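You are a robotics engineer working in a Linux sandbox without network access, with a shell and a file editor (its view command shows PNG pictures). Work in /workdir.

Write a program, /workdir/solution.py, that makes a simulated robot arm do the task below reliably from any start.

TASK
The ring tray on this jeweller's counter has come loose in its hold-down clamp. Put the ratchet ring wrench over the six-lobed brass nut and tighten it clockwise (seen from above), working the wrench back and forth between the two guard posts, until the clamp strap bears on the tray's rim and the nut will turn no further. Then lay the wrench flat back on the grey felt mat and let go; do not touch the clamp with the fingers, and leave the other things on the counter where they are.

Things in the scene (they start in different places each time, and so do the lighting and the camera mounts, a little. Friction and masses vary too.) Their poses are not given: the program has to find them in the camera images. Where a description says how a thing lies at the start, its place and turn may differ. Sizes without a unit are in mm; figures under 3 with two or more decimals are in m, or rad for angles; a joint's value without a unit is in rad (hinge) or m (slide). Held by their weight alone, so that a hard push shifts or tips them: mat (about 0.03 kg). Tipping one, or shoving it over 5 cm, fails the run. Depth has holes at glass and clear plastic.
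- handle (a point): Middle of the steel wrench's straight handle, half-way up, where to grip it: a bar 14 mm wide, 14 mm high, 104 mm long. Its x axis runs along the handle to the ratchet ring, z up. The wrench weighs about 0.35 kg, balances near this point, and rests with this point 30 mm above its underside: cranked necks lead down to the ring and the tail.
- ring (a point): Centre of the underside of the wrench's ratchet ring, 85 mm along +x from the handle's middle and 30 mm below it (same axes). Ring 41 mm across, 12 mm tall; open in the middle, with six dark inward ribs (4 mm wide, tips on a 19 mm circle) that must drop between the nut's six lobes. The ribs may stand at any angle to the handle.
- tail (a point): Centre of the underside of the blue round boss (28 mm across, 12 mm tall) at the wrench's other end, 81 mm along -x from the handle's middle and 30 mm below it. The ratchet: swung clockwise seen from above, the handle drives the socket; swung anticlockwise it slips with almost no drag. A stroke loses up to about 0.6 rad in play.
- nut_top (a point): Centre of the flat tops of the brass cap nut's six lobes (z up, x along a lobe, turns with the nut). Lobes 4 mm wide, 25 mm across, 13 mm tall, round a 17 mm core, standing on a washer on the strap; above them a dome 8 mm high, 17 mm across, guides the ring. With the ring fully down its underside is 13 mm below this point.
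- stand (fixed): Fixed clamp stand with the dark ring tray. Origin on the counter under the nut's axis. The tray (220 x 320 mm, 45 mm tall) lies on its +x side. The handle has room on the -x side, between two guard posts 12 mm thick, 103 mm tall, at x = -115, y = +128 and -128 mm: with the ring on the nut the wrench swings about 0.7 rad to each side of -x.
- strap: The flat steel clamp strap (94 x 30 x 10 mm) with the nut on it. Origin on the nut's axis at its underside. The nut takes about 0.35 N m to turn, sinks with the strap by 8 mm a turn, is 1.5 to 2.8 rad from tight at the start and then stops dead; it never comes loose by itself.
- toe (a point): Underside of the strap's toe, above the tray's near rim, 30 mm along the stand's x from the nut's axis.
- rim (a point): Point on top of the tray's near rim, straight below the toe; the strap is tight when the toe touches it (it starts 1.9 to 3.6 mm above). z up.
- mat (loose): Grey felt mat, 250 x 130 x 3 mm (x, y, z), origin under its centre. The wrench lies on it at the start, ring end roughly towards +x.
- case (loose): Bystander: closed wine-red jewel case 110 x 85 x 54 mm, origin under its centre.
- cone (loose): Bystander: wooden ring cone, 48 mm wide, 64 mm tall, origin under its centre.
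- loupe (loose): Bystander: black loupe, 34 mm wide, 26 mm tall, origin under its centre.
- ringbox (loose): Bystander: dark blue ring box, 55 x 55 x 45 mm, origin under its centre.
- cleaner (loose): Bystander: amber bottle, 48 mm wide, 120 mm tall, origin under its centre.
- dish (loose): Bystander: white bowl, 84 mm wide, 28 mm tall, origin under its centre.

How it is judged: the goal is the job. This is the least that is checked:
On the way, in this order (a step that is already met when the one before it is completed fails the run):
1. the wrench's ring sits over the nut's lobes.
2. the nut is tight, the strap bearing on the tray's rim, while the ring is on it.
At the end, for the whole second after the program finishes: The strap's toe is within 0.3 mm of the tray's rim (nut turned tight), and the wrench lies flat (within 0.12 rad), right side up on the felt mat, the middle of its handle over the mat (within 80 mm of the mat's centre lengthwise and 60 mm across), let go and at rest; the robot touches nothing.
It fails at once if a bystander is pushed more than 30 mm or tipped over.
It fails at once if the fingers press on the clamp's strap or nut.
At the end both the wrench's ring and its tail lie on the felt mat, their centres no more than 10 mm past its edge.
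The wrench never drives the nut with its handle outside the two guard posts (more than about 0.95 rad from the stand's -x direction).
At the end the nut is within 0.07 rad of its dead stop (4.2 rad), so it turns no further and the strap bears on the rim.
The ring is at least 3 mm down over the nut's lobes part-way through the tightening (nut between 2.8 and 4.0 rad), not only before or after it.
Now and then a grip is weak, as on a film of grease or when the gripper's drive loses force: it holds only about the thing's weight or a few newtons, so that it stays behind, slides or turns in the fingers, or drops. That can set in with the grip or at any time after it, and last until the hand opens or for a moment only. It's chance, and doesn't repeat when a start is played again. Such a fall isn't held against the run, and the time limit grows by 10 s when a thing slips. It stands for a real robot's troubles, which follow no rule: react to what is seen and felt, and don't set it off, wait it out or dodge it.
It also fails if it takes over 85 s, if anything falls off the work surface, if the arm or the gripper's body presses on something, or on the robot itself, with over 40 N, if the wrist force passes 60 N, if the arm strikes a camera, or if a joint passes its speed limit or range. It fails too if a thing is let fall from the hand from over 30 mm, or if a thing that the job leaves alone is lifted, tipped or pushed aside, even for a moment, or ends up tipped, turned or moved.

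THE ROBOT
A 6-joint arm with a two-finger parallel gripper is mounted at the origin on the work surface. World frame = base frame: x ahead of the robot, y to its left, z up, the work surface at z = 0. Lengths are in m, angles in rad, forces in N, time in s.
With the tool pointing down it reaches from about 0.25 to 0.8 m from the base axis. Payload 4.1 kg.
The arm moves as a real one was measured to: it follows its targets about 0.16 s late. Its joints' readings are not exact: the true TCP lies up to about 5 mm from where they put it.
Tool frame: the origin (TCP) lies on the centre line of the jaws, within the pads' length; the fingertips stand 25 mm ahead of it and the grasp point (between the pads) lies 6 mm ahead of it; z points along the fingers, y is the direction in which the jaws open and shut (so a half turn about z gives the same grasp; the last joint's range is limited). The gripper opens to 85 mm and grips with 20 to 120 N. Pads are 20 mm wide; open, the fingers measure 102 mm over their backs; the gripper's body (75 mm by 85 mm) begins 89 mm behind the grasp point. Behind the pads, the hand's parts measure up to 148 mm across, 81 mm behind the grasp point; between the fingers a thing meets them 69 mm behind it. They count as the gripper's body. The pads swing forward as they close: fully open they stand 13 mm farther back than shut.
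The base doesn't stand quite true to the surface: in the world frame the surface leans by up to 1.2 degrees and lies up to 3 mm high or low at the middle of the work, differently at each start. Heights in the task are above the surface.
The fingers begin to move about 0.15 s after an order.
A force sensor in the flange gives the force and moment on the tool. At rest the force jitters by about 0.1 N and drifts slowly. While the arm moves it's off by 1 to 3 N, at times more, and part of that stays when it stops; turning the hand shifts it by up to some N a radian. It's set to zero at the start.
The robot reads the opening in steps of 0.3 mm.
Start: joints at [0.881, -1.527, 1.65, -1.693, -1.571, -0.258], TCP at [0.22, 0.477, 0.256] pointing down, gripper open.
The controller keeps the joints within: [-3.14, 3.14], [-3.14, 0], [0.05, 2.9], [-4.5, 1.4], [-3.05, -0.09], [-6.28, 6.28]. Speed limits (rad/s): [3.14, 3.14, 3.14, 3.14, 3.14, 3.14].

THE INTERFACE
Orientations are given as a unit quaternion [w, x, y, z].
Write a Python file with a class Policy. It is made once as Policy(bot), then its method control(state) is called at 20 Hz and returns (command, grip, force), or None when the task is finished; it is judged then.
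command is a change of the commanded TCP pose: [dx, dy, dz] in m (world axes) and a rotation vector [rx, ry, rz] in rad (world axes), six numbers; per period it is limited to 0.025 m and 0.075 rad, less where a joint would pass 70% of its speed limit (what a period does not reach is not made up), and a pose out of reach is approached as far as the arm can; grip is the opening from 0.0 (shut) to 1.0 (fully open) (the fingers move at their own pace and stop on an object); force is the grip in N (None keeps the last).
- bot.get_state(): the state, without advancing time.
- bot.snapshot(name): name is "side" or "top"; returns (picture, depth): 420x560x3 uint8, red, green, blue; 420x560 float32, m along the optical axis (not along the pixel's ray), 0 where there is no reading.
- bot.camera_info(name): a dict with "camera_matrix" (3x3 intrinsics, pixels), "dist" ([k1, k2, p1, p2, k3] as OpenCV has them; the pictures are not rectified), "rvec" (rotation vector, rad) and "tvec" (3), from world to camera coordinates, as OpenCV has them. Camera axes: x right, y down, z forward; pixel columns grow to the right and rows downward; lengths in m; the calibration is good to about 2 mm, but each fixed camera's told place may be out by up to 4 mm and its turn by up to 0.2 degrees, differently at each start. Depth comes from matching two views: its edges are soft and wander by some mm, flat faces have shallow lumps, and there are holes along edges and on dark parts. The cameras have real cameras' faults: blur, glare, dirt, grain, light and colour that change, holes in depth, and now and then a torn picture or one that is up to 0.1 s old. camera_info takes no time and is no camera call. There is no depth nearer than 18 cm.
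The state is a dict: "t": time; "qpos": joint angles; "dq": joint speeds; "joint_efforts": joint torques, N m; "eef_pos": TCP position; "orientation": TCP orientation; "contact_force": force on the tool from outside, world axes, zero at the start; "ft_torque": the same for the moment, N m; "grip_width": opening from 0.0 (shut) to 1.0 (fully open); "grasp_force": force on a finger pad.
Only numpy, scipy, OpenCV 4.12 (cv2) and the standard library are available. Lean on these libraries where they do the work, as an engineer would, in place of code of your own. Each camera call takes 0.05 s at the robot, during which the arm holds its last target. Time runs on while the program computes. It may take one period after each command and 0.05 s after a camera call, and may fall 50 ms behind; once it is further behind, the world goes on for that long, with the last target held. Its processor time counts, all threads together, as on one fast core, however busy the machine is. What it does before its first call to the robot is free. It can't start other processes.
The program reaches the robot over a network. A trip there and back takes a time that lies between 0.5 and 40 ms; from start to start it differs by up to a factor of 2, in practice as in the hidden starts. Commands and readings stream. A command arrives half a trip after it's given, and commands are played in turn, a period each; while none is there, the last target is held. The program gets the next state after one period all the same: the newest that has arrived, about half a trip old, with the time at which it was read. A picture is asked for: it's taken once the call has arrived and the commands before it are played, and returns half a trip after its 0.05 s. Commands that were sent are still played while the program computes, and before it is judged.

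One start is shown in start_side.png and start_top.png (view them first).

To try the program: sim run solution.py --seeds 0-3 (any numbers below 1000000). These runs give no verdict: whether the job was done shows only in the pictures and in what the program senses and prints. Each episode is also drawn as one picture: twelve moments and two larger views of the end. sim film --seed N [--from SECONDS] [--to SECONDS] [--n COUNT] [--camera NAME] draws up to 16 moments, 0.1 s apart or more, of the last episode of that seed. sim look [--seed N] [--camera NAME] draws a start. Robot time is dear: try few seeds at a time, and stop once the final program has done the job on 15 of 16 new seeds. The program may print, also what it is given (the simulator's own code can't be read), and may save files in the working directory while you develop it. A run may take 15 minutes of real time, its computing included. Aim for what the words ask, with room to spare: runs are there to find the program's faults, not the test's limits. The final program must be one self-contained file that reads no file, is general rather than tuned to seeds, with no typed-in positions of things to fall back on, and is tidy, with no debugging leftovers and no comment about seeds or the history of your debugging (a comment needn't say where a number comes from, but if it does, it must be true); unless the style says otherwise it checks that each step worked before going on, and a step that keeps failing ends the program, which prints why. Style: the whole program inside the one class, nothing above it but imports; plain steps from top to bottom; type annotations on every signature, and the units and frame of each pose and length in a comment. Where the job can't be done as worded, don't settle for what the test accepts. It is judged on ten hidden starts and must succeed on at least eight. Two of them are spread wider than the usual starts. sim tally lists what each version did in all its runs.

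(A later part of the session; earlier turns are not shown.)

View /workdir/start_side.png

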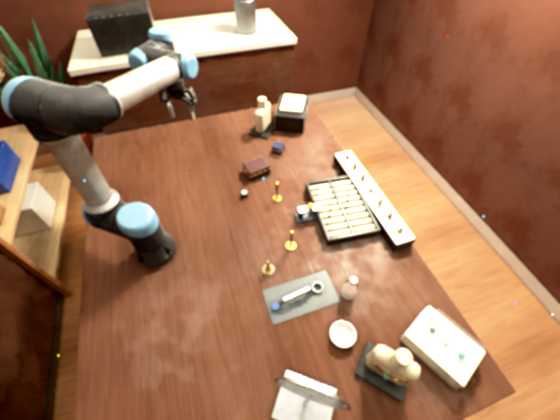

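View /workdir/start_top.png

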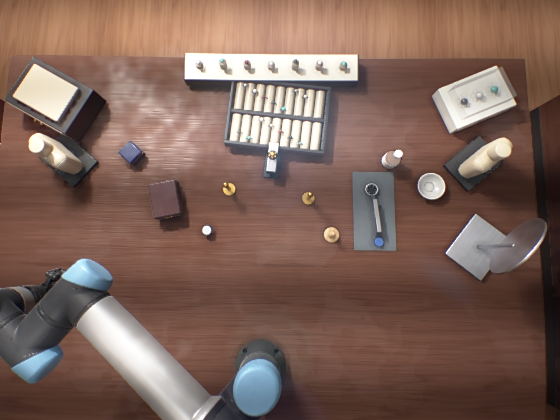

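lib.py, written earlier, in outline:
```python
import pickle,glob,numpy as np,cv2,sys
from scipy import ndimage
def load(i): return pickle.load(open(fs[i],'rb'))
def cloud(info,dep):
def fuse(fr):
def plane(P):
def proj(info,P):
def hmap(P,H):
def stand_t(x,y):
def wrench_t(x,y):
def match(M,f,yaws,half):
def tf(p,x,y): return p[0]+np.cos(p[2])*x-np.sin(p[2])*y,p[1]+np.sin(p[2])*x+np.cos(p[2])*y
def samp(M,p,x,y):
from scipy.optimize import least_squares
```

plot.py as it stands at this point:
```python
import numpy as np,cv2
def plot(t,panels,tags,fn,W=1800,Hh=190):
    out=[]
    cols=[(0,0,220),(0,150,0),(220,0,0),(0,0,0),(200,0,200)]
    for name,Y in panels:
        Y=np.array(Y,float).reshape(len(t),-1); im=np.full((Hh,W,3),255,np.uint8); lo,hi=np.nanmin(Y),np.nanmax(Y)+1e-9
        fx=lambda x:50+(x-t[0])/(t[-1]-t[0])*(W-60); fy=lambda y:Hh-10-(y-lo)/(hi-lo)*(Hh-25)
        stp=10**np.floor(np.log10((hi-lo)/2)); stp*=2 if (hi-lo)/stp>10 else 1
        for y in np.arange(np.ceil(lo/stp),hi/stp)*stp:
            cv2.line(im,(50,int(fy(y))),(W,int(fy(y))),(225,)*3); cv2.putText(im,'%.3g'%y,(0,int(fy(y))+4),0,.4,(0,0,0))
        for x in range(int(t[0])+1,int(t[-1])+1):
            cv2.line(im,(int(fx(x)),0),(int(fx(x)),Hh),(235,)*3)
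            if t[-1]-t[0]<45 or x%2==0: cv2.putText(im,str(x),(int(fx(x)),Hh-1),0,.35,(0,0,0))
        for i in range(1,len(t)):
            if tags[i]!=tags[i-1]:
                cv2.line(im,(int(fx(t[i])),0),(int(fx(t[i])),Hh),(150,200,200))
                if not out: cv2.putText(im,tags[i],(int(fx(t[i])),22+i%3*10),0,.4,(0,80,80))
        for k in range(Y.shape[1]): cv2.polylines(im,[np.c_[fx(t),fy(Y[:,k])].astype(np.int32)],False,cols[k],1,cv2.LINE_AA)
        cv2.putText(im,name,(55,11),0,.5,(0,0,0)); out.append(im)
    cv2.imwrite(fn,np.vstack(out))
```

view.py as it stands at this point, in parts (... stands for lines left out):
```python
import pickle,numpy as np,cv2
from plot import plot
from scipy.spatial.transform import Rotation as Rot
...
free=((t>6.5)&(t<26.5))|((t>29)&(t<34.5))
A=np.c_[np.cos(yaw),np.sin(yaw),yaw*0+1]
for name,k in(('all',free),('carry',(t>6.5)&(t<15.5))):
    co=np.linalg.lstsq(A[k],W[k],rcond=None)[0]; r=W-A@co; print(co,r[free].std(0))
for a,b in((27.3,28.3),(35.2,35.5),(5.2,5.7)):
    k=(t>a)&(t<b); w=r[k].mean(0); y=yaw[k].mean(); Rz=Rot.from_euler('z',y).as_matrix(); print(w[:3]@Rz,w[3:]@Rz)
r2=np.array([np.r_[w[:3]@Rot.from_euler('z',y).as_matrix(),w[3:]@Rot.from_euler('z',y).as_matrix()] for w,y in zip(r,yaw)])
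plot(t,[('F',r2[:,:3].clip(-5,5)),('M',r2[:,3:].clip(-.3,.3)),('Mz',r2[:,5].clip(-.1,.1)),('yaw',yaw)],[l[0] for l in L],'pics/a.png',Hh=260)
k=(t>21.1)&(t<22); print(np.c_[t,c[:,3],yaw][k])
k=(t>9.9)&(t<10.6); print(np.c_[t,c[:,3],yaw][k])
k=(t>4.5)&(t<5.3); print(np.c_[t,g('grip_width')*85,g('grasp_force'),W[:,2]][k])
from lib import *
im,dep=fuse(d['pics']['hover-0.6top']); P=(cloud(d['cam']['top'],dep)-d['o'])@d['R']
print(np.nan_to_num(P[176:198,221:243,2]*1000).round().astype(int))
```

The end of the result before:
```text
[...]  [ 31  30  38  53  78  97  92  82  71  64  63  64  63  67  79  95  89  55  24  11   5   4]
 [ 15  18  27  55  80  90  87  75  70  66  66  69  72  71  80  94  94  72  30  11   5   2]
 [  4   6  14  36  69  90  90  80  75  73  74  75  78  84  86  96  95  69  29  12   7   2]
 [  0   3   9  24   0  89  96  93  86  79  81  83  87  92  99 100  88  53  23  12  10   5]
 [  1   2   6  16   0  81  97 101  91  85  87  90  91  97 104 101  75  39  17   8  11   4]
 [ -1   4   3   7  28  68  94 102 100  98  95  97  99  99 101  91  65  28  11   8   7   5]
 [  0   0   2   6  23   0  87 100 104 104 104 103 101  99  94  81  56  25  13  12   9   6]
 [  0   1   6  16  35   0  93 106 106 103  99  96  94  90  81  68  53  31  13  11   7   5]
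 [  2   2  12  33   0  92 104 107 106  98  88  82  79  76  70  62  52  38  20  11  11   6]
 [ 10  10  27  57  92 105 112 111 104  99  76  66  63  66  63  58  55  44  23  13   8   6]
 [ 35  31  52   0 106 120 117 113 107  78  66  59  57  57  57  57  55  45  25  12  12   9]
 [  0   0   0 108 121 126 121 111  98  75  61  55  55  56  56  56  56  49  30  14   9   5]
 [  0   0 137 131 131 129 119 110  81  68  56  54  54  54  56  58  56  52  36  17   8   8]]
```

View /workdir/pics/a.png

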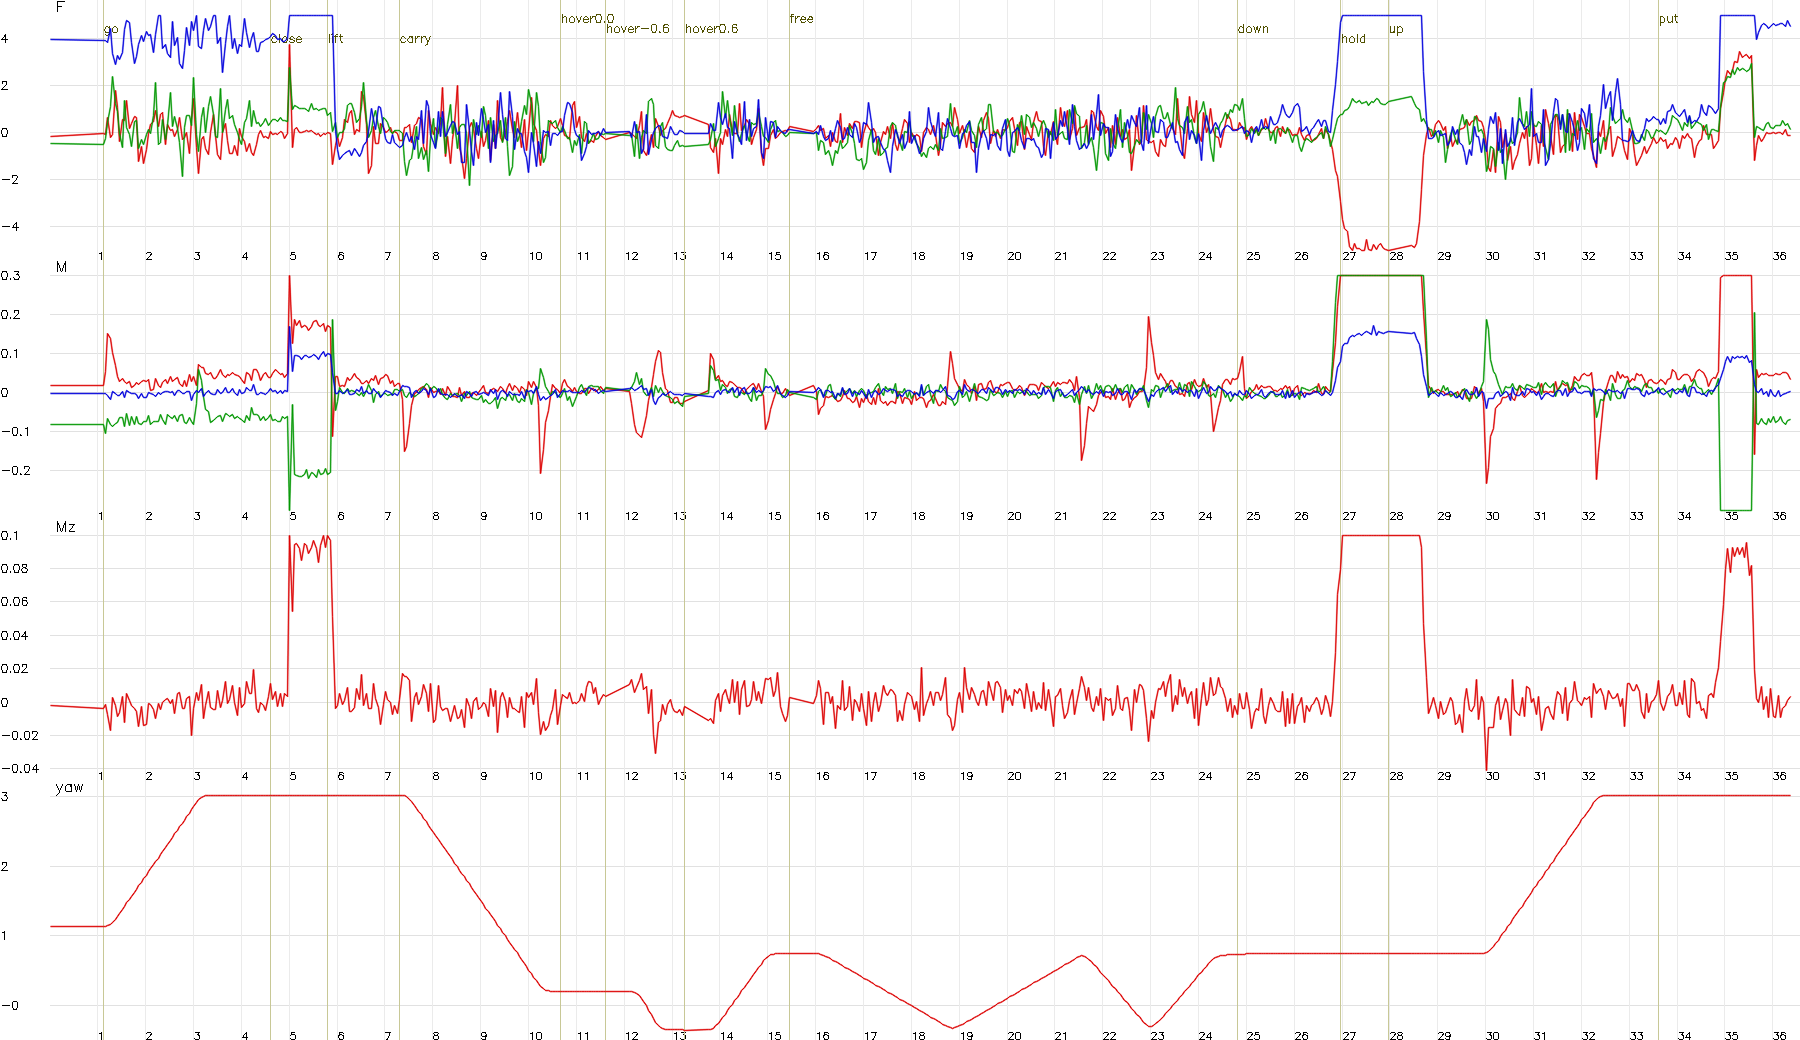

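```bash
cd /workdir; cat > solution.py <<'E'
from typing import Any, Callable, Generator, Iterator

import cv2
import numpy as np
from scipy import ndimage
from scipy.spatial.transform import Rotation


class Policy:
    """Tightens the tray clamp's nut with the ratchet wrench and lays the wrench back on its mat.

    Units are m, rad, s, N and N m. Unless a comment says otherwise, positions are in the counter
    frame: the world frame tilted and raised onto the counter's surface as the top camera sees it.
    A pose is [x, y, z, yaw, pitch, roll] in that frame. The wrench's pose is that of the centre of
    its ring's underside, x from handle to ring. The hand's pose is that of the TCP, with all angles
    zero when it points down and its jaws open along y.
    """

    class Setback(Exception):
        """A step did not work; the wrench has to be put down, found and gripped afresh."""

    Steps = Generator[tuple, None, Any]  # yields one (command, grip, force) per period
    PERIOD = 0.05  # s

    # Wrench frame, m
    RING_TO_HANDLE = 0.085  # along -x
    RING_TO_TAIL = 0.166  # along -x
    RING_TO_GRIP = 0.075  # along -x, at the balance point
    RING_TO_TCP = 0.038  # along z
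    RING_TO_SENSOR = 0.315  # along z, to the point that the moments are given about
    HANDLE_TOP = 0.037  # along z

    # Heights of the ring's underside above the counter, m
    ON_MAT = 0.003
    SEATED = 0.066  # half-way between the washer and the tops of the lobes
    OVER_NUT = 0.090
    OVER_POSTS = 0.118

    SWING = 0.6  # rad to each side of the stand's x axis
    STOP_TORQUE = 1.0  # N m, about three times what turns the nut
    GRIP_FORCE = 100.0  # N
    OPEN = 0.6  # share of the full opening

    # Height maps: cell size and corner in m (counter frame), and the number of cells along x and y
    CELL = 0.004
    CORNER = np.array([0.12, -0.62])
    CELLS = (205, 310)

    def __init__(self, bot: Any) -> None:
        self.bot = bot
        self.camera = bot.camera_info("top")
        pixels = np.mgrid[:420, :560][::-1].reshape(2, -1).T.astype(np.float32)
        rays = cv2.undistortPoints(pixels[:, None], self.camera["camera_matrix"], self.camera["dist"])[:, 0]
        self.to_camera = cv2.Rodrigues(self.camera["rvec"])[0]
        self.eye = -self.camera["tvec"] @ self.to_camera  # m, world frame
        self.rays = np.c_[rays, np.ones(len(rays))] @ self.to_camera  # world axes, per m of depth
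        self.tilt, self.origin = np.eye(3), np.zeros(3)  # counter frame in the world frame
        self.shift = np.zeros(2)  # m, where the camera sees a point less where the arm reports it
        self.lever = self.RING_TO_GRIP  # m, from the TCP to the ring along the wrench's x
        self.grip, self.force = 1.0, self.GRIP_FORCE
        self.holding = False
        self.tight = False
        self.driven = 0.0  # rad, handle travel under load so far
        self.free_loads: list[np.ndarray] = []  # [yaw, force, moment] with the wrench in the air
        self.steps = self.job()

    def control(self, state: dict) -> tuple | None:
        self.state = state
        return next(self.steps, None)

    # ------------------------------------------------------------------ the job

    def job(self) -> Steps:
        try:
            wrench = self.survey()
        except self.Setback as why:
            print(f"Giving up: {why}")
            return
        for _ in range(6):
            try:
                if wrench is None:
                    yield from self.stand_back()
                    wrench = self.find_wrench(*self.look())
                if self.tight and self.lies_on_mat(wrench):
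                    print(f"Done at {self.state['t']:.1f} s: the nut is tight and the wrench is on the mat")
                    return
                yield from self.pick_up(wrench)
                if not self.tight:
                    yield from self.sight_ring()
                    yield from self.seat_ring()
                    yield from self.tighten()
                    yield from self.lift_off()
                yield from self.lay_down()
            except self.Setback as why:
                print(f"Setback at {self.state['t']:.1f} s: {why}")
                yield from self.free_hand()
            wrench = None
        print("Giving up: the setbacks above kept recurring")

    def survey(self) -> np.ndarray:
        """Finds the counter, the nut, the mat and the wrench, and returns the wrench's pose."""
        picture, points = self.look()
        near = points[(abs(points - [0.5, 0, 0]) < [0.3, 0.5, 0.03]).all(axis=1)][::5]
        terms, flat = np.c_[near[:, :2], np.ones(len(near))], np.ones(len(near), bool)
        for tolerance in (0.010, 0.005, 0.003, 0.002):  # m
            plane = np.linalg.lstsq(terms[flat], near[flat, 2], rcond=None)[0]
            flat = abs(terms @ plane - near[:, 2]) < tolerance
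        self.tilt = Rotation.from_rotvec([plane[1], -plane[0], 0]).as_matrix()
        self.origin = np.array([0, 0, plane[2]])
        points = (points - self.origin) @ self.tilt
        self.target = self.hand_pose()

        heights = self.height_map(points)
        nut, self.stand_yaw, misfit = self.match(heights.clip(0, 0.1), self.stand_shape, np.arange(-0.8, 0.81, 0.04), 0.3)
        if misfit > 0.016:
            raise self.Setback("the clamp stand is not to be seen")
        self.nut, score = self.find_round(picture @ np.float32([1, 0, -1]), [*nut, 0.069], [9, 13, 20], [1, 0, 0])
        if score < 0.5:
            self.nut = nut

        self.background = np.zeros_like(heights)
        wrench = self.find_wrench(picture, points)
        x, y = self.cells_about(wrench[:2], wrench[3])
        self.background = np.where((abs(x + 0.08) < 0.115) & (abs(y) < 0.03), np.float32(self.ON_MAT), heights)
        self.mat, self.mat_yaw = self.find_mat(picture, heights, wrench)
        return wrench

    def pick_up(self, wrench: np.ndarray) -> Steps:
        """Grips the handle of the wrench, whose pose is as the camera sees it, and lifts it."""
        self.lever, self.grip, self.force = self.RING_TO_GRIP, self.OPEN, self.GRIP_FORCE
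        self.grip_yaw, self.grip_shift = wrench[3], self.shift
        self.wrench = wrench - np.r_[self.shift, 0, 0, 0, 0]
        grasp = self.hand_for(self.wrench)
        yield from self.travel(grasp)
        yield from self.move(grasp + [0, 0, 0.03, 0, 0, 0], speed=0.25)
        yield from self.move(grasp, speed=0.05)
        yield from self.settle()
        self.grip = 0.0
        yield from self.wait(0.7)
        self.holding = True
        self.free_loads = []
        lifted = self.target + [0, 0, 0.03, 0, 0, 0]
        lifted[4:] = 0
        yield from self.move(lifted, speed=0.08)

    def sight_ring(self) -> Steps:
        """Shows the ring to the camera at two yaws to learn how it sits in the hand and the camera's shift."""
        spot = self.eye[:2] + [0.09, 0]  # m, close enough under the camera for the wrist not to hide the ring
        terms, errors = [], []
        for yaw in sorted((-0.75, 0.75), key=lambda angle: abs(angle - self.target[3])):
            yield from self.travel(self.hand_for(np.r_[spot, self.OVER_POSTS, yaw, 0, 0]))
            yield from self.settle()
            picture, points = self.look(3)
            expected = self.wrench_pose()
            errors += list(self.find_held_ring(picture, points, expected) - expected[:2])
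            terms += [[1, 0, np.cos(yaw)], [0, 1, np.sin(yaw)]]
        fit = np.linalg.lstsq(terms, errors, rcond=None)[0]
        self.shift, self.lever = fit[:2], self.lever + fit[2]
        self.note('sight', fit, np.array(terms) @ fit - errors)

    def seat_ring(self) -> Steps:
        """Lowers the ring over the dome and turns it under light pressure until its ribs drop between the lobes."""
        self.wrench = np.r_[self.nut - self.shift, self.OVER_NUT, self.stand_yaw + self.SWING, 0, 0]
        yield from self.travel(self.hand_for(self.wrench))
        yield from self.move(self.hand_for(self.wrench), speed=0.1)
        yield from self.settle()
        yield from self.tare()
        turn, pressed = -0.35, 0  # rad/s, periods
        for _ in range(int(16 / self.PERIOD)):
            force, torque = self.ring_load()
            pressed = pressed + 1 if force[2] > 2.5 else 0
            if pressed >= 4 and self.wrench[2] < self.SEATED and torque < 0.15:
                break
            if self.wrench[2] < self.SEATED - 0.016:
                raise self.Setback("the ring missed the nut")
            swing = self.wrench[3] - self.stand_yaw
            if abs(swing) >= self.SWING:
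                turn = -0.35 if swing > 0 else 0.8
            rise = -0.008 if force[2] < 1.5 else 0.0004 * (force[2] - 5.0)  # m/s
            yield from self.comply(rise, 0.15 if torque > 0.15 else turn if pressed >= 4 or turn > 0 else 0.0)
        else:
            raise self.Setback("the ring does not drop over the lobes")
        self.note('seated', self.wrench, self.wrench[:2] - self.nut + self.shift)
        for _ in range(4):
            yield from self.comply(0.01, 0.0)

    def tighten(self) -> Steps:
        """Works the handle to and fro until the nut stops dead twice at the same angle."""
        for _ in range(9):
            yield from self.swing_to(self.stand_yaw + self.SWING)
            stop = yield from self.drive(0.3)
            self.note('stroke', stop, self.driven, self.wrench[:2] - self.nut + self.shift)
            if stop is not None:
                yield from self.swing_to(stop + 0.06)
                again = yield from self.drive(0.12)
                self.note('again', again)
                if again is not None and abs(again - stop) < 0.05:
                    self.tight = True
                    yield from self.swing_to(again + 0.15)
                    return
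        raise self.Setback("the nut does not come tight")

    def swing_to(self, yaw: float) -> Steps:
        """Swings the handle back about the nut to the given yaw."""
        for step in self.profile(abs(yaw - self.wrench[3]) / 1.1) * (yaw - self.wrench[3]):
            yield from self.comply(0.0, step / self.PERIOD)

    def drive(self, rate: float) -> Steps:
        """One clockwise stroke at `rate` rad/s. Returns the yaw at which the nut stopped it, if it did."""
        while self.wrench[3] > self.stand_yaw - self.SWING:
            torque = self.ring_load()[1]
            if torque > self.STOP_TORQUE:
                stop = self.hand_pose()[3]
                yield from self.comply(0.0, min(stop + 0.02 - self.wrench[3], 0.07) / self.PERIOD)
                return stop
            if torque > 0.15:
                self.driven += rate * self.PERIOD
            yield from self.comply(0.0, -rate)
        return None

    def lift_off(self) -> Steps:
        """Draws the ring up off the nut."""
        for _ in range(int(4 / self.PERIOD)):
            if self.wrench[2] > self.OVER_NUT - 0.006:
                return
            yield from self.comply(0.02 if self.ring_load()[0][2] > -8 else -0.005, 0.0)
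        raise self.Setback("the ring is stuck on the nut")

    def lay_down(self) -> Steps:
        """Lays the wrench along the middle of the mat and lets go."""
        yaw = self.mat_yaw + np.pi * np.round((self.target[3] - self.mat_yaw) / np.pi)
        ring = self.mat - self.shift + self.RING_TO_HANDLE * np.array([np.cos(yaw), np.sin(yaw)])
        above = self.hand_for(np.r_[ring, self.ON_MAT + 0.022, yaw, 0, 0])
        yield from self.travel(above)
        yield from self.move(above, speed=0.15)
        yield from self.settle()
        unloaded = self.state["contact_force"][2]
        while self.wrench_pose()[2] > self.ON_MAT - 0.01:
            load = self.state["contact_force"][2] - unloaded
            if load > 7:
                break
            if load > 3:
                self.force = 20.0  # lets a tilted wrench turn flat between the pads
            yield from self.step(self.target - [0, 0, (0.015 if load < 3 else 0.005) * self.PERIOD, 0, 0, 0])
        self.note('laid', self.wrench_pose())
        yield from self.let_go()

    def let_go(self) -> Steps:
        self.holding, self.grip = False, self.OPEN
        yield from self.wait(0.5)

    def free_hand(self) -> Steps:
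        """After a setback: lays the wrench on the mat if it is still in the hand, and opens the hand."""
        try:
            if self.holding:
                self.wrench = self.wrench_pose()
                if np.linalg.norm(self.wrench[:2] + self.shift - self.nut) < 0.03:
                    yield from self.lift_off()
                yield from self.lay_down()
                return
        except self.Setback as why:
            print(f"Setback at {self.state['t']:.1f} s: {why}")
        yield from self.let_go()

    def stand_back(self) -> Steps:
        """Draws the empty hand in towards the base, out of the camera's view of the work."""
        parked = self.target.copy()
        parked[:2] *= 0.28 / np.linalg.norm(parked[:2])
        parked[4:] = 0
        yield from self.travel(parked)
        yield from self.wait(0.2)

    def lies_on_mat(self, wrench: np.ndarray) -> bool:
        """Whether the wrench lies flat with its ring and tail on the mat."""
        ends = np.array([wrench[:3], self.point_on(wrench, [-self.RING_TO_TAIL, 0, 0])])
        from_centre = Rotation.from_euler("z", -self.mat_yaw).apply(ends - [*self.mat, self.ON_MAT])
        return bool((abs(from_centre) < [0.12, 0.055, 0.008]).all())

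    def note(self, *what: Any) -> None:
        pass

    # ------------------------------------------------------------------ motion and touch

    def step(self, pose: np.ndarray) -> Steps:
        """Commands the hand to a nearby pose for one period, and watches the grip."""
        turn = Rotation.from_euler("ZYX", pose[3:]) * Rotation.from_euler("ZYX", self.target[3:]).inv()
        command = np.r_[self.tilt @ (pose[:3] - self.target[:3]), self.tilt @ turn.as_rotvec()]
        self.target = pose.copy()
        yield command, self.grip, self.force
        if self.holding and self.state["grip_width"] < 0.03:
            self.holding = False
            raise self.Setback("the wrench is not in the fingers")

    def wait(self, seconds: float) -> Steps:
        for _ in range(round(seconds / self.PERIOD)):
            yield from self.step(self.target)
            self.record_free_load()

    def profile(self, seconds: float) -> np.ndarray:
        """Each period's share of a move that would take `seconds` at full speed, with soft start and stop."""
        shares = np.convolve(np.ones(int(seconds / self.PERIOD) + 1), np.ones(6))
        return shares / shares.sum()

    def move(self, goal: np.ndarray, speed: float = 0.35) -> Steps:
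        """Moves the hand straight to a pose at `speed` m/s, and backs off if it meets something above or below."""
        way = goal - self.target
        if abs(way).max() < 1e-4:
            return
        for share in self.profile(max(np.linalg.norm(way[:3]) / speed, np.linalg.norm(way[3:]) / 1.25)):
            yield from self.step(self.target + share * way)
            self.record_free_load()
            if self.state["contact_force"][2] * np.sign(way[2] + 1e-6) < -20 or (way[2] < 0 and self.state["contact_force"][2] > 10):
                back = self.hand_pose()[:3] - 0.004 * way[:3] / np.linalg.norm(way[:3]) - self.target[:3]
                for _ in range(2):
                    yield from self.step(self.target + np.r_[back / 2, 0, 0, 0])
                raise self.Setback("the hand met something on its way")

    def travel(self, goal: np.ndarray) -> Steps:
        """Takes the hand to above a pose, high enough for a held wrench to clear what stands on the way."""
        way = goal[:2] - self.target[:2]
        x, y = self.cells_about((goal[:2] + self.target[:2]) / 2, np.arctan2(way[1], way[0]))
        swept = np.hypot((abs(x) - np.linalg.norm(way) / 2).clip(0), y) < 0.125
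        height = np.clip(self.background[swept].max() + 0.015, self.OVER_POSTS, 0.2) + self.RING_TO_TCP
        if self.target[2] < height - 0.005:
            yield from self.move(np.r_[self.target[:2], height, self.target[3:]], speed=0.25)
        yield from self.move(np.r_[goal[:2], height, goal[3:]])

    def settle(self) -> Steps:
        """Waits for the arm to catch up, and makes up any part of the last move that it did not take."""
        goal = self.target
        for _ in range(3):
            yield from self.wait(0.4)
            error = abs(self.hand_pose() - goal)
            if error[:3].max() < 0.003 and error[3:].max() < 0.015:
                return
            yield from self.wait(0.2)
            self.target = self.hand_pose()
            yield from self.move(goal, speed=0.05)
        raise self.Setback("the arm does not reach its target")

    def comply(self, rise: float, turn: float) -> Steps:
        """For one period, raises (m/s) and turns (rad/s) the wrench about its ring, giving way to sideways force."""
        force = self.ring_load()[0][:2]
        size = np.linalg.norm(force)
        drift = force / max(size, 1e-6) * min(0.0005 * max(size - 1.0, 0), 0.008)  # m/s
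        self.wrench[:4] += np.r_[drift, rise, turn] * self.PERIOD
        yield from self.step(self.hand_for(self.wrench))

    def raw_load(self) -> np.ndarray:
        """[1, cos yaw, sin yaw, force, moment] as read now, in the counter's axes."""
        yaw = self.hand_pose()[3]
        return np.r_[1, np.cos(yaw), np.sin(yaw), self.state["contact_force"] @ self.tilt, self.state["ft_torque"] @ self.tilt]

    def record_free_load(self) -> None:
        if self.holding and self.target[2] > self.OVER_NUT + self.RING_TO_TCP - 0.001:
            self.free_loads.append(self.raw_load())

    def tare(self) -> Steps:
        """Fits the sensor's offset, part of which turns with the hand, to the readings taken in the air."""
        yield from self.wait(0.2)
        loads = np.array(self.free_loads)
        self.offset = np.linalg.lstsq(loads[:, :3], loads[:, 3:], rcond=None)[0]
        self.offset[0] += np.mean(loads[-4:, 3:] - loads[-4:, :3] @ self.offset, axis=0)

    def ring_load(self) -> tuple[np.ndarray, float]:
        """Force on the ring (counter axes) and the anticlockwise torque about its axis.

        The sideways force is worked out from the moments, which are much less noisy than the forces.
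        """
        raw = self.raw_load()
        load = raw[3:] - raw[:3] @ self.offset
        arm = self.lever * raw[1:3]  # m, from the hand's axis to the ring's
        up = load[2]
        along_x = -(load[4] + arm[0] * up) / self.RING_TO_SENSOR
        along_y = (load[3] - arm[1] * up) / self.RING_TO_SENSOR
        return np.array([along_x, along_y, up]), load[5] - arm[0] * along_y + arm[1] * along_x

    def hand_pose(self) -> np.ndarray:
        """The hand's pose as the arm reports it, yaw between -pi/2 and 3pi/2 or next to the target's."""
        tool = Rotation.from_quat(self.state["orientation"], scalar_first=True).as_matrix()
        angles = Rotation.from_matrix(self.tilt.T @ tool * [1, -1, -1]).as_euler("ZYX")
        if hasattr(self, "target"):
            angles[0] += 2 * np.pi * np.round((self.target[3] - angles[0]) / (2 * np.pi))
        return np.r_[(self.state["eef_pos"] - self.origin) @ self.tilt, angles]

    def point_on(self, pose: np.ndarray, local: list[float]) -> np.ndarray:
        """Position of the point that lies at `local` (m) in the pose's own frame."""
        return pose[:3] + Rotation.from_euler("ZYX", pose[3:]).apply(local)

    def hand_for(self, wrench: np.ndarray) -> np.ndarray:
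        """The hand's pose that holds the wrench at the given pose."""
        return np.r_[self.point_on(wrench, [-self.lever, 0, self.RING_TO_TCP]), wrench[3:]]

    def wrench_pose(self) -> np.ndarray:
        """The held wrench's pose once the hand is at its target."""
        return np.r_[self.point_on(self.target, [self.lever, 0, -self.RING_TO_TCP]), self.target[3:]]

    # ------------------------------------------------------------------ sight

    def look(self, count: int = 5) -> tuple[np.ndarray, np.ndarray]:
        """Mean of several pictures from the top camera, and the points of its depth."""
        pictures, depths = zip(*(self.bot.snapshot("top") for _ in range(count)))
        readings = np.count_nonzero(depths, axis=0).ravel()
        seen = readings > count / 2
        depth = np.sum(depths, axis=0).ravel()[seen] / readings[seen]
        points = self.eye + self.rays[seen] * depth[:, None]
        return np.mean(pictures, axis=0, dtype=np.float32), (points - self.origin) @ self.tilt

    def height_map(self, points: np.ndarray) -> np.ndarray:
        """Mean height (m) of the points in each cell, small gaps filled from the neighbours."""
        cells = np.round((points[:, :2] - self.CORNER) / self.CELL).astype(int)
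        inside = ((cells >= 0) & (cells < self.CELLS)).all(axis=1)
        index = np.ravel_multi_index(cells[inside].T, self.CELLS)
        sums = [np.bincount(index, weights, np.prod(self.CELLS)).reshape(self.CELLS).astype(np.float32)
                for weights in (points[inside, 2], None)]
        total, number = (grid + 0.02 * cv2.GaussianBlur(grid, (0, 0), 1.5) for grid in sums)
        return total / (number + np.float32(1e-9))

    def cells_about(self, centre: np.ndarray, yaw: float) -> tuple[np.ndarray, np.ndarray]:
        """x and y (m) of every map cell in a frame with the given centre and yaw."""
        x, y = np.indices(self.CELLS) * self.CELL + (self.CORNER - centre)[:, None, None]
        return np.cos(yaw) * x + np.sin(yaw) * y, np.cos(yaw) * y - np.sin(yaw) * x

    def project(self, channel: np.ndarray, x: np.ndarray, y: np.ndarray, height: float) -> np.ndarray:
        """A picture channel's values at the points (x, y, height)."""
        world = np.dstack([x, y, np.full_like(x, height)]).reshape(-1, 3) @ self.tilt.T + self.origin
        pixels = cv2.projectPoints(world, *(self.camera[key] for key in ("rvec", "tvec", "camera_matrix", "dist")))[0]
        return cv2.remap(channel, pixels.reshape(*x.shape, 2).astype(np.float32), None, cv2.INTER_CUBIC)

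    def stand_shape(self, x: np.ndarray, y: np.ndarray) -> tuple[np.ndarray, np.ndarray]:
        """Height (m) of tray, strap, nut and posts at x, y (m, stand frame), and where it is known."""
        post = np.hypot(x + 0.115, abs(y) - 0.128)
        height = np.select([post < 0.007, np.hypot(x, y) < 0.012, (abs(x + 0.008) < 0.047) & (abs(y) < 0.015),
                            (x > 0.024) & (abs(y) < 0.16)], [0.09, 0.076, 0.058, 0.038])
        return height, (abs(x - 0.057) < 0.187) & (abs(y) < 0.175) & ((x > 0.01) | (abs(y) < 0.035) | (post < 0.015))

    def wrench_shape(self, x: np.ndarray, y: np.ndarray) -> tuple[np.ndarray, np.ndarray]:
        """Height (m) of the lying wrench at x, y (m, from the handle's middle), and where it is known."""
        ends = (abs(np.hypot(x - 0.085, y) - 0.016) < 0.0045) | (np.hypot(x + 0.081, y) < 0.014)
        bar = np.interp(abs(x), [0.052, 0.068], [0.04, 0.016])
        height = np.select([(abs(x) < 0.068) & (abs(y) < 0.007), ends], [bar, 0.015], self.ON_MAT)
        return height, (abs(x) < 0.112) & (abs(y) < 0.026)

    def mat_shape(self, x: np.ndarray, y: np.ndarray) -> tuple[np.ndarray, np.ndarray]:
        """1 on the mat and -1 on a border round it at x, y (m, mat frame), and where that is known."""
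        beyond = np.maximum(abs(x) - 0.125, abs(y) - 0.065)
        return np.where(beyond < 0, 1.0, -1.0), beyond < 0.02

    def match(self, grid: np.ndarray, shape: Callable, yaws: np.ndarray, reach: float) -> tuple[np.ndarray, float, float]:
        """Position, yaw and rms misfit at which a shape, no larger than `reach` (m) in radius, fits a map best."""
        half = round(reach / self.CELL)
        x, y = np.mgrid[-half:half + 1, -half:half + 1] * self.CELL
        padded = np.pad(grid.astype(np.float32), half)
        fits = []
        for yaw in yaws:
            values, known = shape(np.cos(yaw) * x + np.sin(yaw) * y, np.cos(yaw) * y - np.sin(yaw) * x)
            template = cv2.GaussianBlur(values.astype(np.float32), (0, 0), 0.8)
            squares = cv2.matchTemplate(padded, template, cv2.TM_SQDIFF, mask=known.astype(np.float32))
            least, _, (column, row), _ = cv2.minMaxLoc(squares)
            fits.append((least / known.sum(), row, column, yaw))
        least, row, column, yaw = min(fits)
        return self.CORNER + self.CELL * np.array([row, column]), yaw, np.sqrt(max(least, 0))

    def find_round(self, channel: np.ndarray, guess: list[float], radii: list[float], levels: list[float]) -> tuple[np.ndarray, float]:
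        """Centre (x, y) and correlation of a round pattern, `levels` at `radii` (mm), within 14 mm of a guess (x, y, z)."""
        pitch, search = 0.0005, 28  # m, samples
        half = round(radii[-1] / 1000 / pitch) + search
        x, y = np.mgrid[-half:half + 1, -half:half + 1] * pitch
        patch = self.project(channel, x + guess[0], y + guess[1], guess[2])
        radius = 1000 * np.hypot(x, y)[search:-search, search:-search]
        scores = cv2.matchTemplate(patch, np.interp(radius, radii, levels).astype(np.float32), cv2.TM_CCOEFF_NORMED,
                                   mask=(radius <= radii[-1]).astype(np.float32))
        _, score, _, (column, row) = cv2.minMaxLoc(np.nan_to_num(scores, posinf=0, neginf=0))
        return guess[:2] + (np.array([row, column]) - search) * pitch, score

    def find_ring(self, picture: np.ndarray, top: np.ndarray) -> tuple[np.ndarray, float]:
        """The ring's bright rim round its dark socket, near a guess (x, y, z) of its top's centre."""
        return self.find_round(picture.mean(axis=2), top, [14, 17, 19.5, 22, 24], [-1, 1, 1, -0.5, -0.5])

    def find_wrench(self, picture: np.ndarray, points: np.ndarray) -> np.ndarray:
        """The wrench's pose: roughly from its shape in the depth, then finely from its ring and blue tail."""
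        heights = self.height_map(points[points[:, 2] < 0.14])
        middle, yaw, misfit = self.match((heights - self.background).clip(0, 0.05), self.wrench_shape,
                                         np.arange(-np.pi / 2, 1.5 * np.pi, np.pi / 30), 0.116)
        local = Rotation.from_euler("z", -yaw).apply(points - [*middle, 0])
        local = local[(abs(local) < [0.05, 0.012, 0.14]).all(axis=1)]
        stations = np.arange(-0.04, 0.041, 0.01)  # m along the handle
        ridge = [local[abs(local[:, 0] - station) < 0.005, 2].max(initial=0) for station in stations]
        slope, top = np.polyfit(stations, ridge, 1)
        options = []
        for heading, pitch in ((yaw, -np.arctan(slope)), (yaw + np.pi, np.arctan(slope))):
            handle = np.r_[middle, top, heading, pitch, 0]
            ring_top = self.point_on(handle, [self.RING_TO_HANDLE, 0, 0.012 - self.HANDLE_TOP])
            tail_top = self.point_on(handle, [self.RING_TO_HANDLE - self.RING_TO_TAIL, 0, 0.008 - self.HANDLE_TOP])
            ring, ring_score = self.find_ring(picture, ring_top)
            tail, tail_score = self.find_round(picture @ np.float32([-1, 0, 1]), tail_top, [12, 16, 20], [1, 0, 0])
            options.append((ring_score + tail_score, ring, tail, ring_top[2] - 0.012, pitch))
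            self.note('option', misfit, top, pitch, ring_score, tail_score, np.linalg.norm(ring - tail))
        score, ring, tail, height, pitch = max(options, key=lambda option: option[0])
        if score < 1.1 or abs(np.linalg.norm(ring - tail) - self.RING_TO_TAIL * np.cos(pitch)) > 0.008 or height < -0.008:
            raise self.Setback("the wrench is not to be seen lying right side up")
        if abs(top - self.HANDLE_TOP - self.ON_MAT) < 0.006 and abs(pitch) < 0.08:
            height, pitch = self.ON_MAT, 0.0
        yaw = (np.arctan2(*(ring - tail)[::-1]) + np.pi / 2) % (2 * np.pi) - np.pi / 2
        return np.r_[ring, height, yaw, pitch, 0]

    def find_held_ring(self, picture: np.ndarray, points: np.ndarray, expected: np.ndarray) -> np.ndarray:
        """x, y of the held wrench's ring, if it is where the expected pose has it."""
        near = points[(np.linalg.norm(points[:, :2] - expected[:2], axis=1) < 0.025) & (points[:, 2] < expected[2] + 0.04)]
        height = np.percentile(near[:, 2], 80) - expected[2] if len(near) else np.inf
        ring, score = self.find_ring(picture, expected[:3] + [*self.shift, 0.012])
        self.note('held', height, score, ring - expected[:2])
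        if score < 0.5:
            raise self.Setback("the wrench has shifted in the fingers")
        return ring

    def find_mat(self, picture: np.ndarray, heights: np.ndarray, wrench: np.ndarray) -> tuple[np.ndarray, float]:
        """Centre (x, y) and yaw of the mat: the rectangle under the wrench that is less red than the counter."""
        redness = (picture[..., 0] - picture[..., 1]) / (picture.sum(axis=2) + 30)
        redness = self.project(redness, *self.cells_about(np.zeros(2), 0.0), self.ON_MAT)
        x, y = self.cells_about(self.point_on(wrench, [-self.RING_TO_HANDLE, 0, 0])[:2], wrench[3])
        flat = (heights < 0.008) & (np.hypot(x, y) < 0.22)
        felt, wood = np.median(redness[flat & (abs(x) < 0.08) & (abs(y) < 0.035)]), np.median(redness[flat])
        likeness = ((2 * redness - felt - wood) / (felt - wood)).clip(-1, 1) * flat
        centre, yaw, misfit = self.match(likeness, self.mat_shape, wrench[3] + np.arange(-0.6, 0.61, 0.05), 0.17)
        self.note('mat', centre, yaw, misfit, felt, wood)
        return centre, yaw
E
cat > dbg.py <<'E'

import pickle as _pk, sys as _sys
_Base=Policy
class Policy(_Base):
    def __init__(s,bot):
        s._buf=[]; s._f=None; np.set_printoptions(precision=4,suppress=True,linewidth=200)
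        super().__init__(bot)
    def _w(s,x):
        if s._f is None:
            s._f=open('/workdir/data/r_%d.pkl'%abs(int(s.eye.sum()*1e6)%100000),'wb'); print('log',s._f.name)
        _pk.dump(x,s._f); s._f.flush()
    def note(s,*a): print('%.1f'%s.state['t'],*[round(float(x),4) if isinstance(x,(float,np.floating)) else x for x in a])
    def look(s,*a):
        p,q=super().look(*a); s._w(('look',s.state['t'],p.astype(np.uint8),q.astype(np.float32),getattr(s,'target',None),s.tilt,s.origin,s.camera)); return p,q
    def control(s,st):
        r=super().control(st)
        g=s.steps; names=[]
        while g is not None and hasattr(g,'gi_code'): names.append(g.gi_code.co_name); g=g.gi_yieldfrom
        if r is not None:
            ld=np.r_[s.ring_load()[0],s.ring_load()[1]] if hasattr(s,'offset') and 'comply' in names else np.zeros(4)
            s._w(('tick',names[1] if len(names)>1 else '',st,s.target,s.hand_pose(),getattr(s,'wrench',np.zeros(6)).copy(),ld))
        return r
E
cat > off.py <<'E'
from lib import *
import time
exec(open('solution.py').read())
np.set_printoptions(precision=4,suppress=True,linewidth=200)
class Bot:
    def __init__(s,d): s.d=d; s.i=0
    def camera_info(s,c): return s.d[c+'_info']
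    def snapshot(s,c): s.i+=1; return s.d[c][s.i%8]
ims=[]
for i in range(len(fs)):
    d=load(i); p=Policy(Bot(d)); p.state=d['state']; p.note=lambda *a:print('  ',*[round(float(x),4) if isinstance(x,(float,np.floating)) else x for x in a]); t=time.process_time(); w=p.survey(); print(i,w,p.nut,p.stand_yaw,p.lies_on_mat(w),time.process_time()-t)
    im=cv2.resize(d['top'][0][0][...,::-1],None,fx=1.5,fy=1.5)
    c=np.array([p.point_on(np.r_[p.mat,.003,p.mat_yaw,0,0],[a*.125,b*.065,0]) for a,b in((1,1),(1,-1),(-1,-1),(-1,1))])@p.tilt.T+p.origin
    cv2.polylines(im,[(proj(d['top_info'],c)*1.5).astype(np.int32)],True,(0,255,0)); ims.append(im[150:430,100:700])
cv2.imwrite('pics/a.png',np.vstack([np.hstack(ims[i:i+3]) for i in range(0,12,3)]))
E
python3 off.py
```

View /workdir/pics/a.png

```text
   option 0.004 0.0392 -0.0002 0.8741 0.9701 0.1667
   option 0.004 0.0392 0.0002 0.172 0.7578 0.1632
   mat [ 0.488 -0.224] 3.0269 0.3494 -0.0063 0.1081
0 [ 0.4154 -0.1948  0.003   2.9269  0.      0.    ] [0.536  0.0295] -0.15999999999999948 True 2.46618309
   option 0.0041 0.0415 -0.0225 0.8721 0.9742 0.1666
   option 0.0041 0.0415 0.0225 0.3717 0.8876 0.1518
   mat [ 0.488 -0.2  ] 3.1554 0.3371 -0.0074 0.1084
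1 [ 0.3974 -0.1916  0.003   3.0554  0.      0.    ] [0.5725 0.066 ] -0.03999999999999937 True 2.280388704
   option 0.0043 0.0408 -0.0214 0.867 0.978 0.1659
   option 0.0043 0.0408 0.0214 0.2791 0.5962 0.1538
   mat [ 0.488 -0.22 ] 3.2648 0.3395 -0.0216 0.0532
2 [ 0.4172 -0.2349  0.003   3.4148  0.      0.    ] [0.5205 0.0905] 6.661338147750939e-16 True 2.449602197999999
   option 0.0046 0.0399 0.0548 0.8928 0.9707 0.1661
   option 0.0046 0.0399 -0.0548 0.1256 0.5551 0.1759
   mat [0.44 0.4 ] 3.0066 0.3764 -0.0067 0.0729
3 [0.3635 0.3747 0.003  3.0066 0.     0.    ] [0.525  0.0775] 0.20000000000000084 True 2.4433475409999996
   option 0.0044 0.0405 -0.0115 0.814 0.9656 0.1651
   option 0.0044 0.0405 0.0115 0.2108 0.6757 0.1576
   mat [0.468 0.372] -0.0863 0.3675 -0.0058 0.1066
4 [0.5334 0.3962 0.003  0.2137 0.     0.    ] [ 0.6365 -0.0015] -0.1999999999999995 True 2.6653968839999997
   option 0.0049 0.0404 0.0344 0.884 0.9717 0.1659
   option 0.0049 0.0404 -0.0344 0.2112 0.5649 0.1588
   mat [ 0.42  -0.272] 0.1436 0.3425 -0.0031 0.0857
5 [ 0.4991 -0.2763  0.003  -0.0564  0.      0.    ] [0.526 0.082] 0.08000000000000074 True 2.5350889500000005
   option 0.0043 0.0411 -0.0106 0.8852 0.9695 0.1658
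   option 0.0043 0.0411 0.0106 0.3455 0.764 0.1493
   mat [ 0.512 -0.416] 0.0958 0.3662 -0.0044 0.1324
6 [ 0.5854 -0.3808  0.003   0.4458  0.      0.    ] [0.616 0.03 ] -0.11999999999999944 True 2.6499956089999976
   option 0.0051 0.0415 -0.0131 0.819 0.5959 0.1609
   option 0.0051 0.0415 0.0131 0.364 0.5061 0.1483
   mat [0.524 0.328] -0.0973 0.3893 -0.0261 0.0456
7 [ 0.5861  0.3151  0.003  -0.3473  0.      0.    ] [ 0.532 -0.041] 0.08000000000000074 True 2.5212912749999994
   option 0.0048 0.0398 -0.0081 0.8927 0.9778 0.1655
   option 0.0048 0.0398 0.0081 0.1889 0.7199 0.1579
   mat [ 0.412 -0.268] -0.1379 0.3725 0.0005 0.127
8 [ 0.5112 -0.264   0.003   0.0121  0.      0.    ] [ 0.6335 -0.016 ] 0.0400000000000007 True 2.447722415000001
   option 0.0036 0.0394 0.0 0.9224 0.968 0.166
   option 0.0036 0.0394 -0.0 0.1479 0.7421 0.1754
   mat [ 0.492 -0.24 ] 0.006 0.3332 -0.0063 0.1045
9 [ 0.5615 -0.2255  0.003   0.006   0.      0.    ] [0.564  0.0695] 0.0400000000000007 True 2.633349166000002
   option 0.005 0.0424 0.0062 0.8505 0.974 0.1651
   option 0.005 0.0424 -0.0062 0.1449 0.4881 0.173
   mat [0.524 0.288] -0.0803 0.3705 -0.0069 0.0943
10 [ 0.5868  0.254   0.003  -0.0303  0.      0.    ] [ 0.547 -0.055] 0.12000000000000077 True 2.679202280000002
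   option 0.0038 0.0395 0.0007 0.8189 0.8444 0.1655
   option 0.0038 0.0395 -0.0007 0.234 0.9419 0.1618
   mat [ 0.54  -0.316] 0.1349 0.3761 -0.0092 0.0183
11 [ 0.6135 -0.314   0.003  -0.0151  0.      0.    ] [0.484  0.0395] -0.11999999999999944 True 2.7458929249999997
```

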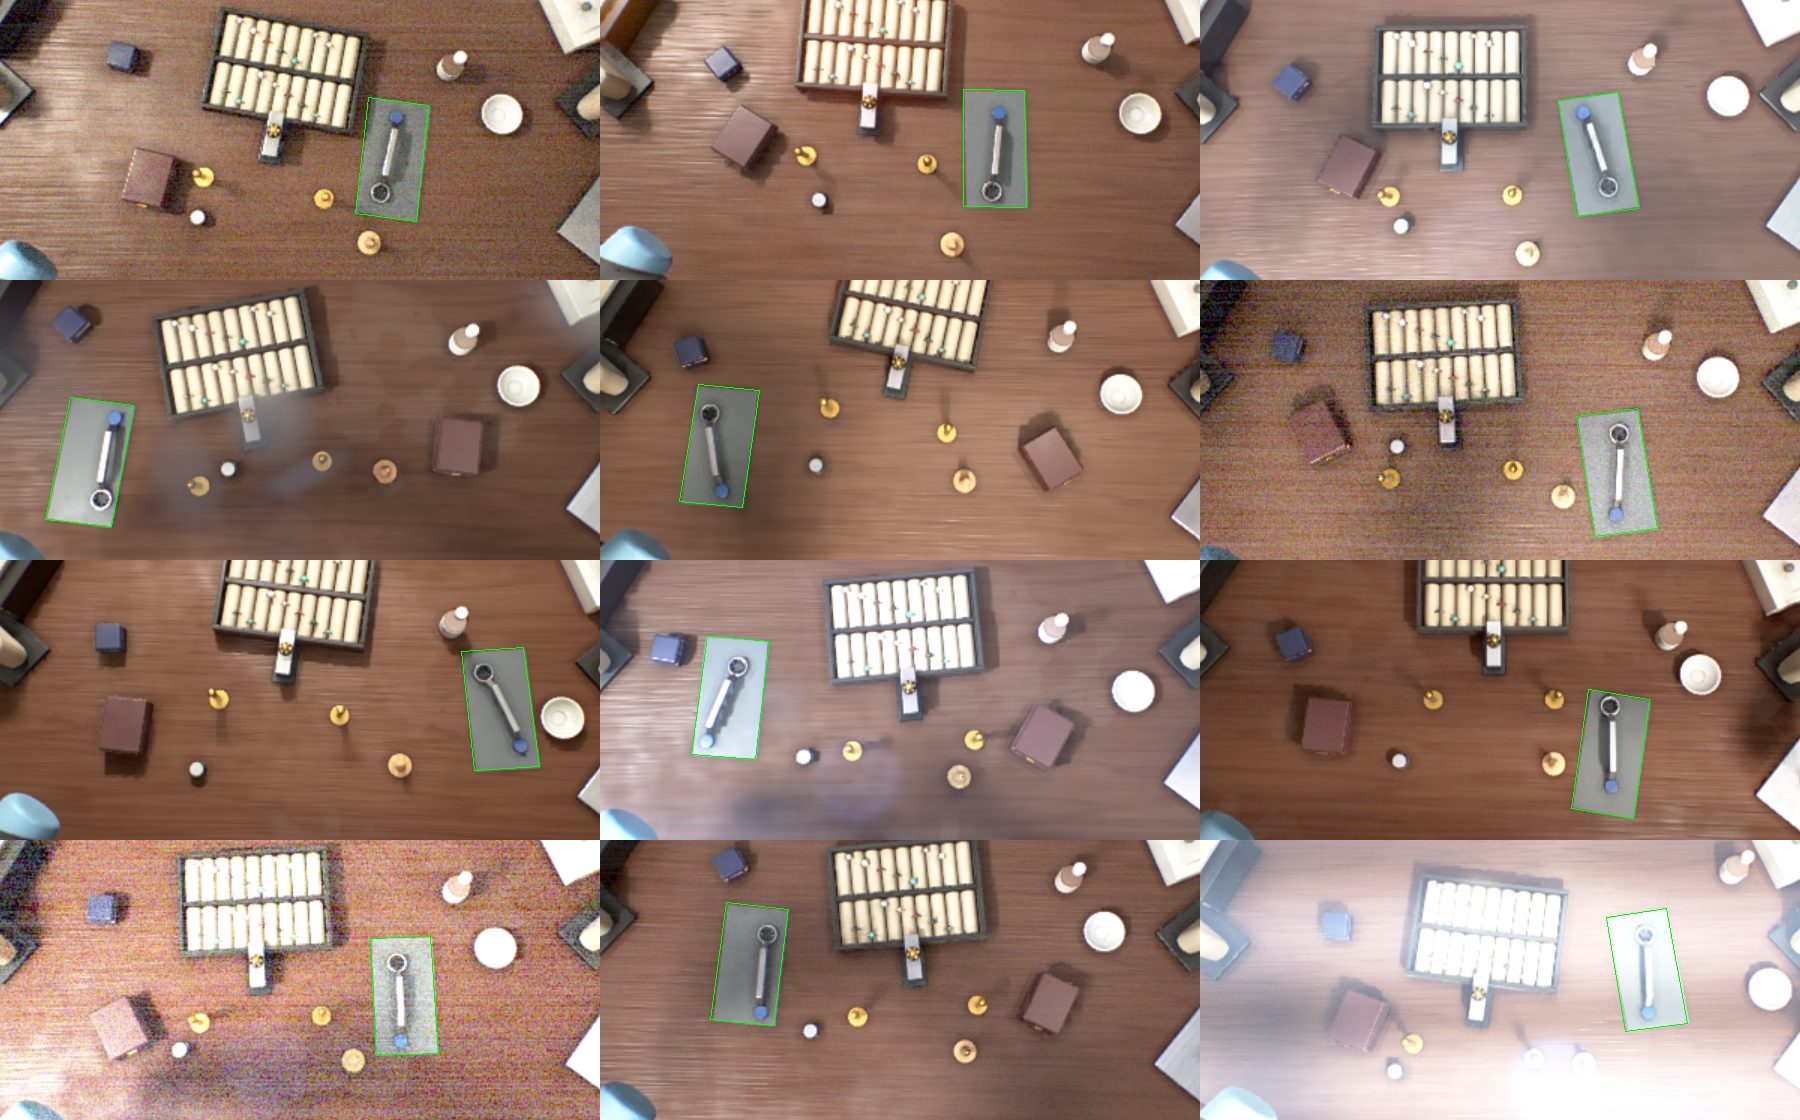

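```bash
cd /workdir; cat > pl.py <<'E'
import pickle,numpy as np,sys
from plot import plot
def read(f):
    L=[];K=[]
    with open(f,'rb') as h:
        while 1:
            try: x=pickle.load(h)
            except Exception: break
            (L if x[0]=='tick' else K).append(x)
    return L,K
if __name__=='__main__':
    L,K=read('data/r_%s.pkl'%sys.argv[1]); a,b=(map(float,sys.argv[2:4]) if len(sys.argv)>2 else (0,999))
    L=[l for l in L if a<l[2]['t']<b]
    g=lambda k:np.array([l[2][k] for l in L]); t=g('t'); w=np.array([l[5] for l in L]); ld=np.array([l[6] for l in L]); hp=np.array([l[4] for l in L]); tg=np.array([l[3] for l in L])
    on=abs(ld).sum(1)>0; ref=np.median(w[on,:2],0) if on.any() else 0
    plot(t,[('ringF',ld[:,:3]),('tau',ld[:,3]),('z',(np.c_[tg[:,2],hp[:,2]]*1000-38).clip(-5,95)),('pivot',((w[:,:2]-ref)*1000).clip(-8,8)*on[:,None]),('yaw',np.c_[tg[:,3],hp[:,3]]),('Fz',g('contact_force')[:,2]),('gf/10,w',np.c_[g('grasp_force')/10,np.clip(g('grip_width')*85,0,16)])],[l[1] for l in L],'pics/a.png')
E
cat solution.py dbg.py > t.py; sim run t.py --seeds 0,4
```

```text
seed 0: ran (93.31 s, 2.94 s of it while the program computed)
  peaks (forces smoothed over 0.04 s; joint_speed as a share of its limit): {'wrist_N': 24.98, 'joint_speed': 0.49}
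  printed:
    log /workdir/data/r_77315.pkl
    0.0 option 0.0044 0.0401 0.0527 0.8951 0.9707 0.1661
    0.0 option 0.0044 0.0401 -0.0527 0.1257 0.5554 0.1755
    0.0 mat [0.44 0.4 ] 3.0066 0.3771 -0.0065 0.073
    10.0 held 0.0041 0.6104 [0.0035 0.003 ]
    12.1 held -0.0056 0.3905 [ 0.003  -0.0015]
    Setback at 12.1 s: the wrench has shifted in the fingers
    17.8 laid [ 0.5242  0.3886  0.001  -0.135   0.      0.    ]
    20.7 option 0.0056 0.0398 -0.0426 0.8699 0.9338 0.1636
    20.7 option 0.0056 0.0398 0.0426 0.1731 0.6001 0.1568
    Setback at 26.2 s: the wrench is not in the fingers
    29.0 option 0.0054 0.04 -0.0495 0.8867 0.9355 0.164
    29.0 option 0.0054 0.04 0.0495 0.3055 0.5979 0.1487
    37.4 held -0.0047 0.2482 [-0.0015  0.002 ]
    Setback at 37.4 s: the wrench has shifted in the fingers
    42.5 laid [ 0.5242  0.3886  0.001  -0.135   0.      0.    ]
    45.5 option 0.0056 0.0399 -0.0149 0.8631 0.9416 0.1646
    45.5 option 0.0056 0.0399 0.0149 0.1979 0.5989 0.1522
    53.7 held -0.0036 0.2415 [-0.002   0.0025]
    Setback at 53.7 s: the wrench has shifted in the fingers
    58.8 laid [ 0.5242  0.3886  0.001  -0.135   0.      0.    ]
    61.8 option 0.006 0.0398 -0.0179 0.8628 0.939 0.1642
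    61.8 option 0.006 0.0398 0.0179 0.1687 0.5893 0.1558
    70.0 held -0.0014 0.2324 [-0.0015  0.002 ]
    Setback at 70.0 s: the wrench has shifted in the fingers
    75.2 laid [ 0.5242  0.3886  0.001  -0.135   0.      0.    ]
    78.1 option 0.0057 0.0396 -0.024 0.8681 0.9377 0.1645
    78.1 option 0.0057 0.0396 0.024 0.1878 0.6027 0.1512
    86.4 held -0.0036 0.2415 [-0.002  0.002]
    Setback at 86.4 s: the wrench has shifted in the fingers
    91.5 laid [ 0.5242  0.3886  0.001  -0.135   0.      0.    ]
    Giving up: the setbacks above kept recurring
seed 4: ran (80.19 s, 2.42 s of it while the program computed)
  peaks (forces smoothed over 0.04 s; joint_speed as a share of its limit): {'wrist_N': 24.54, 'joint_speed': 0.46}
  printed:
    log /workdir/data/r_23731.pkl
    0.0 option 0.0044 0.0401 -0.026 0.8157 0.9653 0.1652
    0.0 option 0.0044 0.0401 0.026 0.2112 0.6687 0.1575
    0.0 mat [0.468 0.372] -0.0429 0.3702 -0.0057 0.1067
    8.7 held -0.008 0.2819 [-0.0015  0.0015]
    Setback at 8.7 s: the wrench has shifted in the fingers
    13.4 laid [ 0.5529  0.3684  0.001  -0.0429  0.     -0.    ]
    16.4 option 0.0058 0.0392 -0.0093 0.8669 0.9759 0.1662
    16.4 option 0.0058 0.0392 0.0093 0.2382 0.6344 0.1848
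    24.1 held -0.0101 0.702 [-0.004  -0.0035]
    26.1 held -0.0081 0.4871 [-0.003  -0.0005]
    Setback at 26.1 s: the wrench has shifted in the fingers
    30.9 laid [ 0.5529  0.3684  0.001  -0.0429  0.     -0.    ]
    33.8 option 0.0058 0.0389 -0.0101 0.8519 0.976 0.1662
    33.8 option 0.0058 0.0389 0.0101 0.205 0.6076 0.1545
    41.7 held -0.0119 0.7041 [-0.004  -0.0035]
    43.8 held -0.0115 0.507 [-0.003  0.   ]
    43.8 sight [-0.0054 -0.0018  0.0026] [ 0.0005  0.     -0.0005 -0.    ]
    52.8 seated [ 0.642   0.0004  0.0582 -0.4925  0.      0.    ] [0.0001 0.0001]
    58.1 stroke None 0.78 [0.0012 0.0005]
    63.5 stroke None 1.5 [0.0013 0.0005]
    67.8 stroke -0.4361 1.89 [0.0011 0.0002]
    69.0 again -0.4521
    75.2 laid [ 0.5583  0.3701  0.001  -0.0429  0.      0.    ]
    78.1 option 0.0058 0.0382 0.0033 0.875 0.977 0.1667
    78.1 option 0.0058 0.0382 -0.0033 0.2366 0.6753 0.1864
    Done at 78.1 s: the nut is tight and the wrench is on the mat
seed 0 drawn, picture: /workdir/pics/film_16_0.png
seed 4 drawn, picture: /workdir/pics/film_16_4.png
2 run
```

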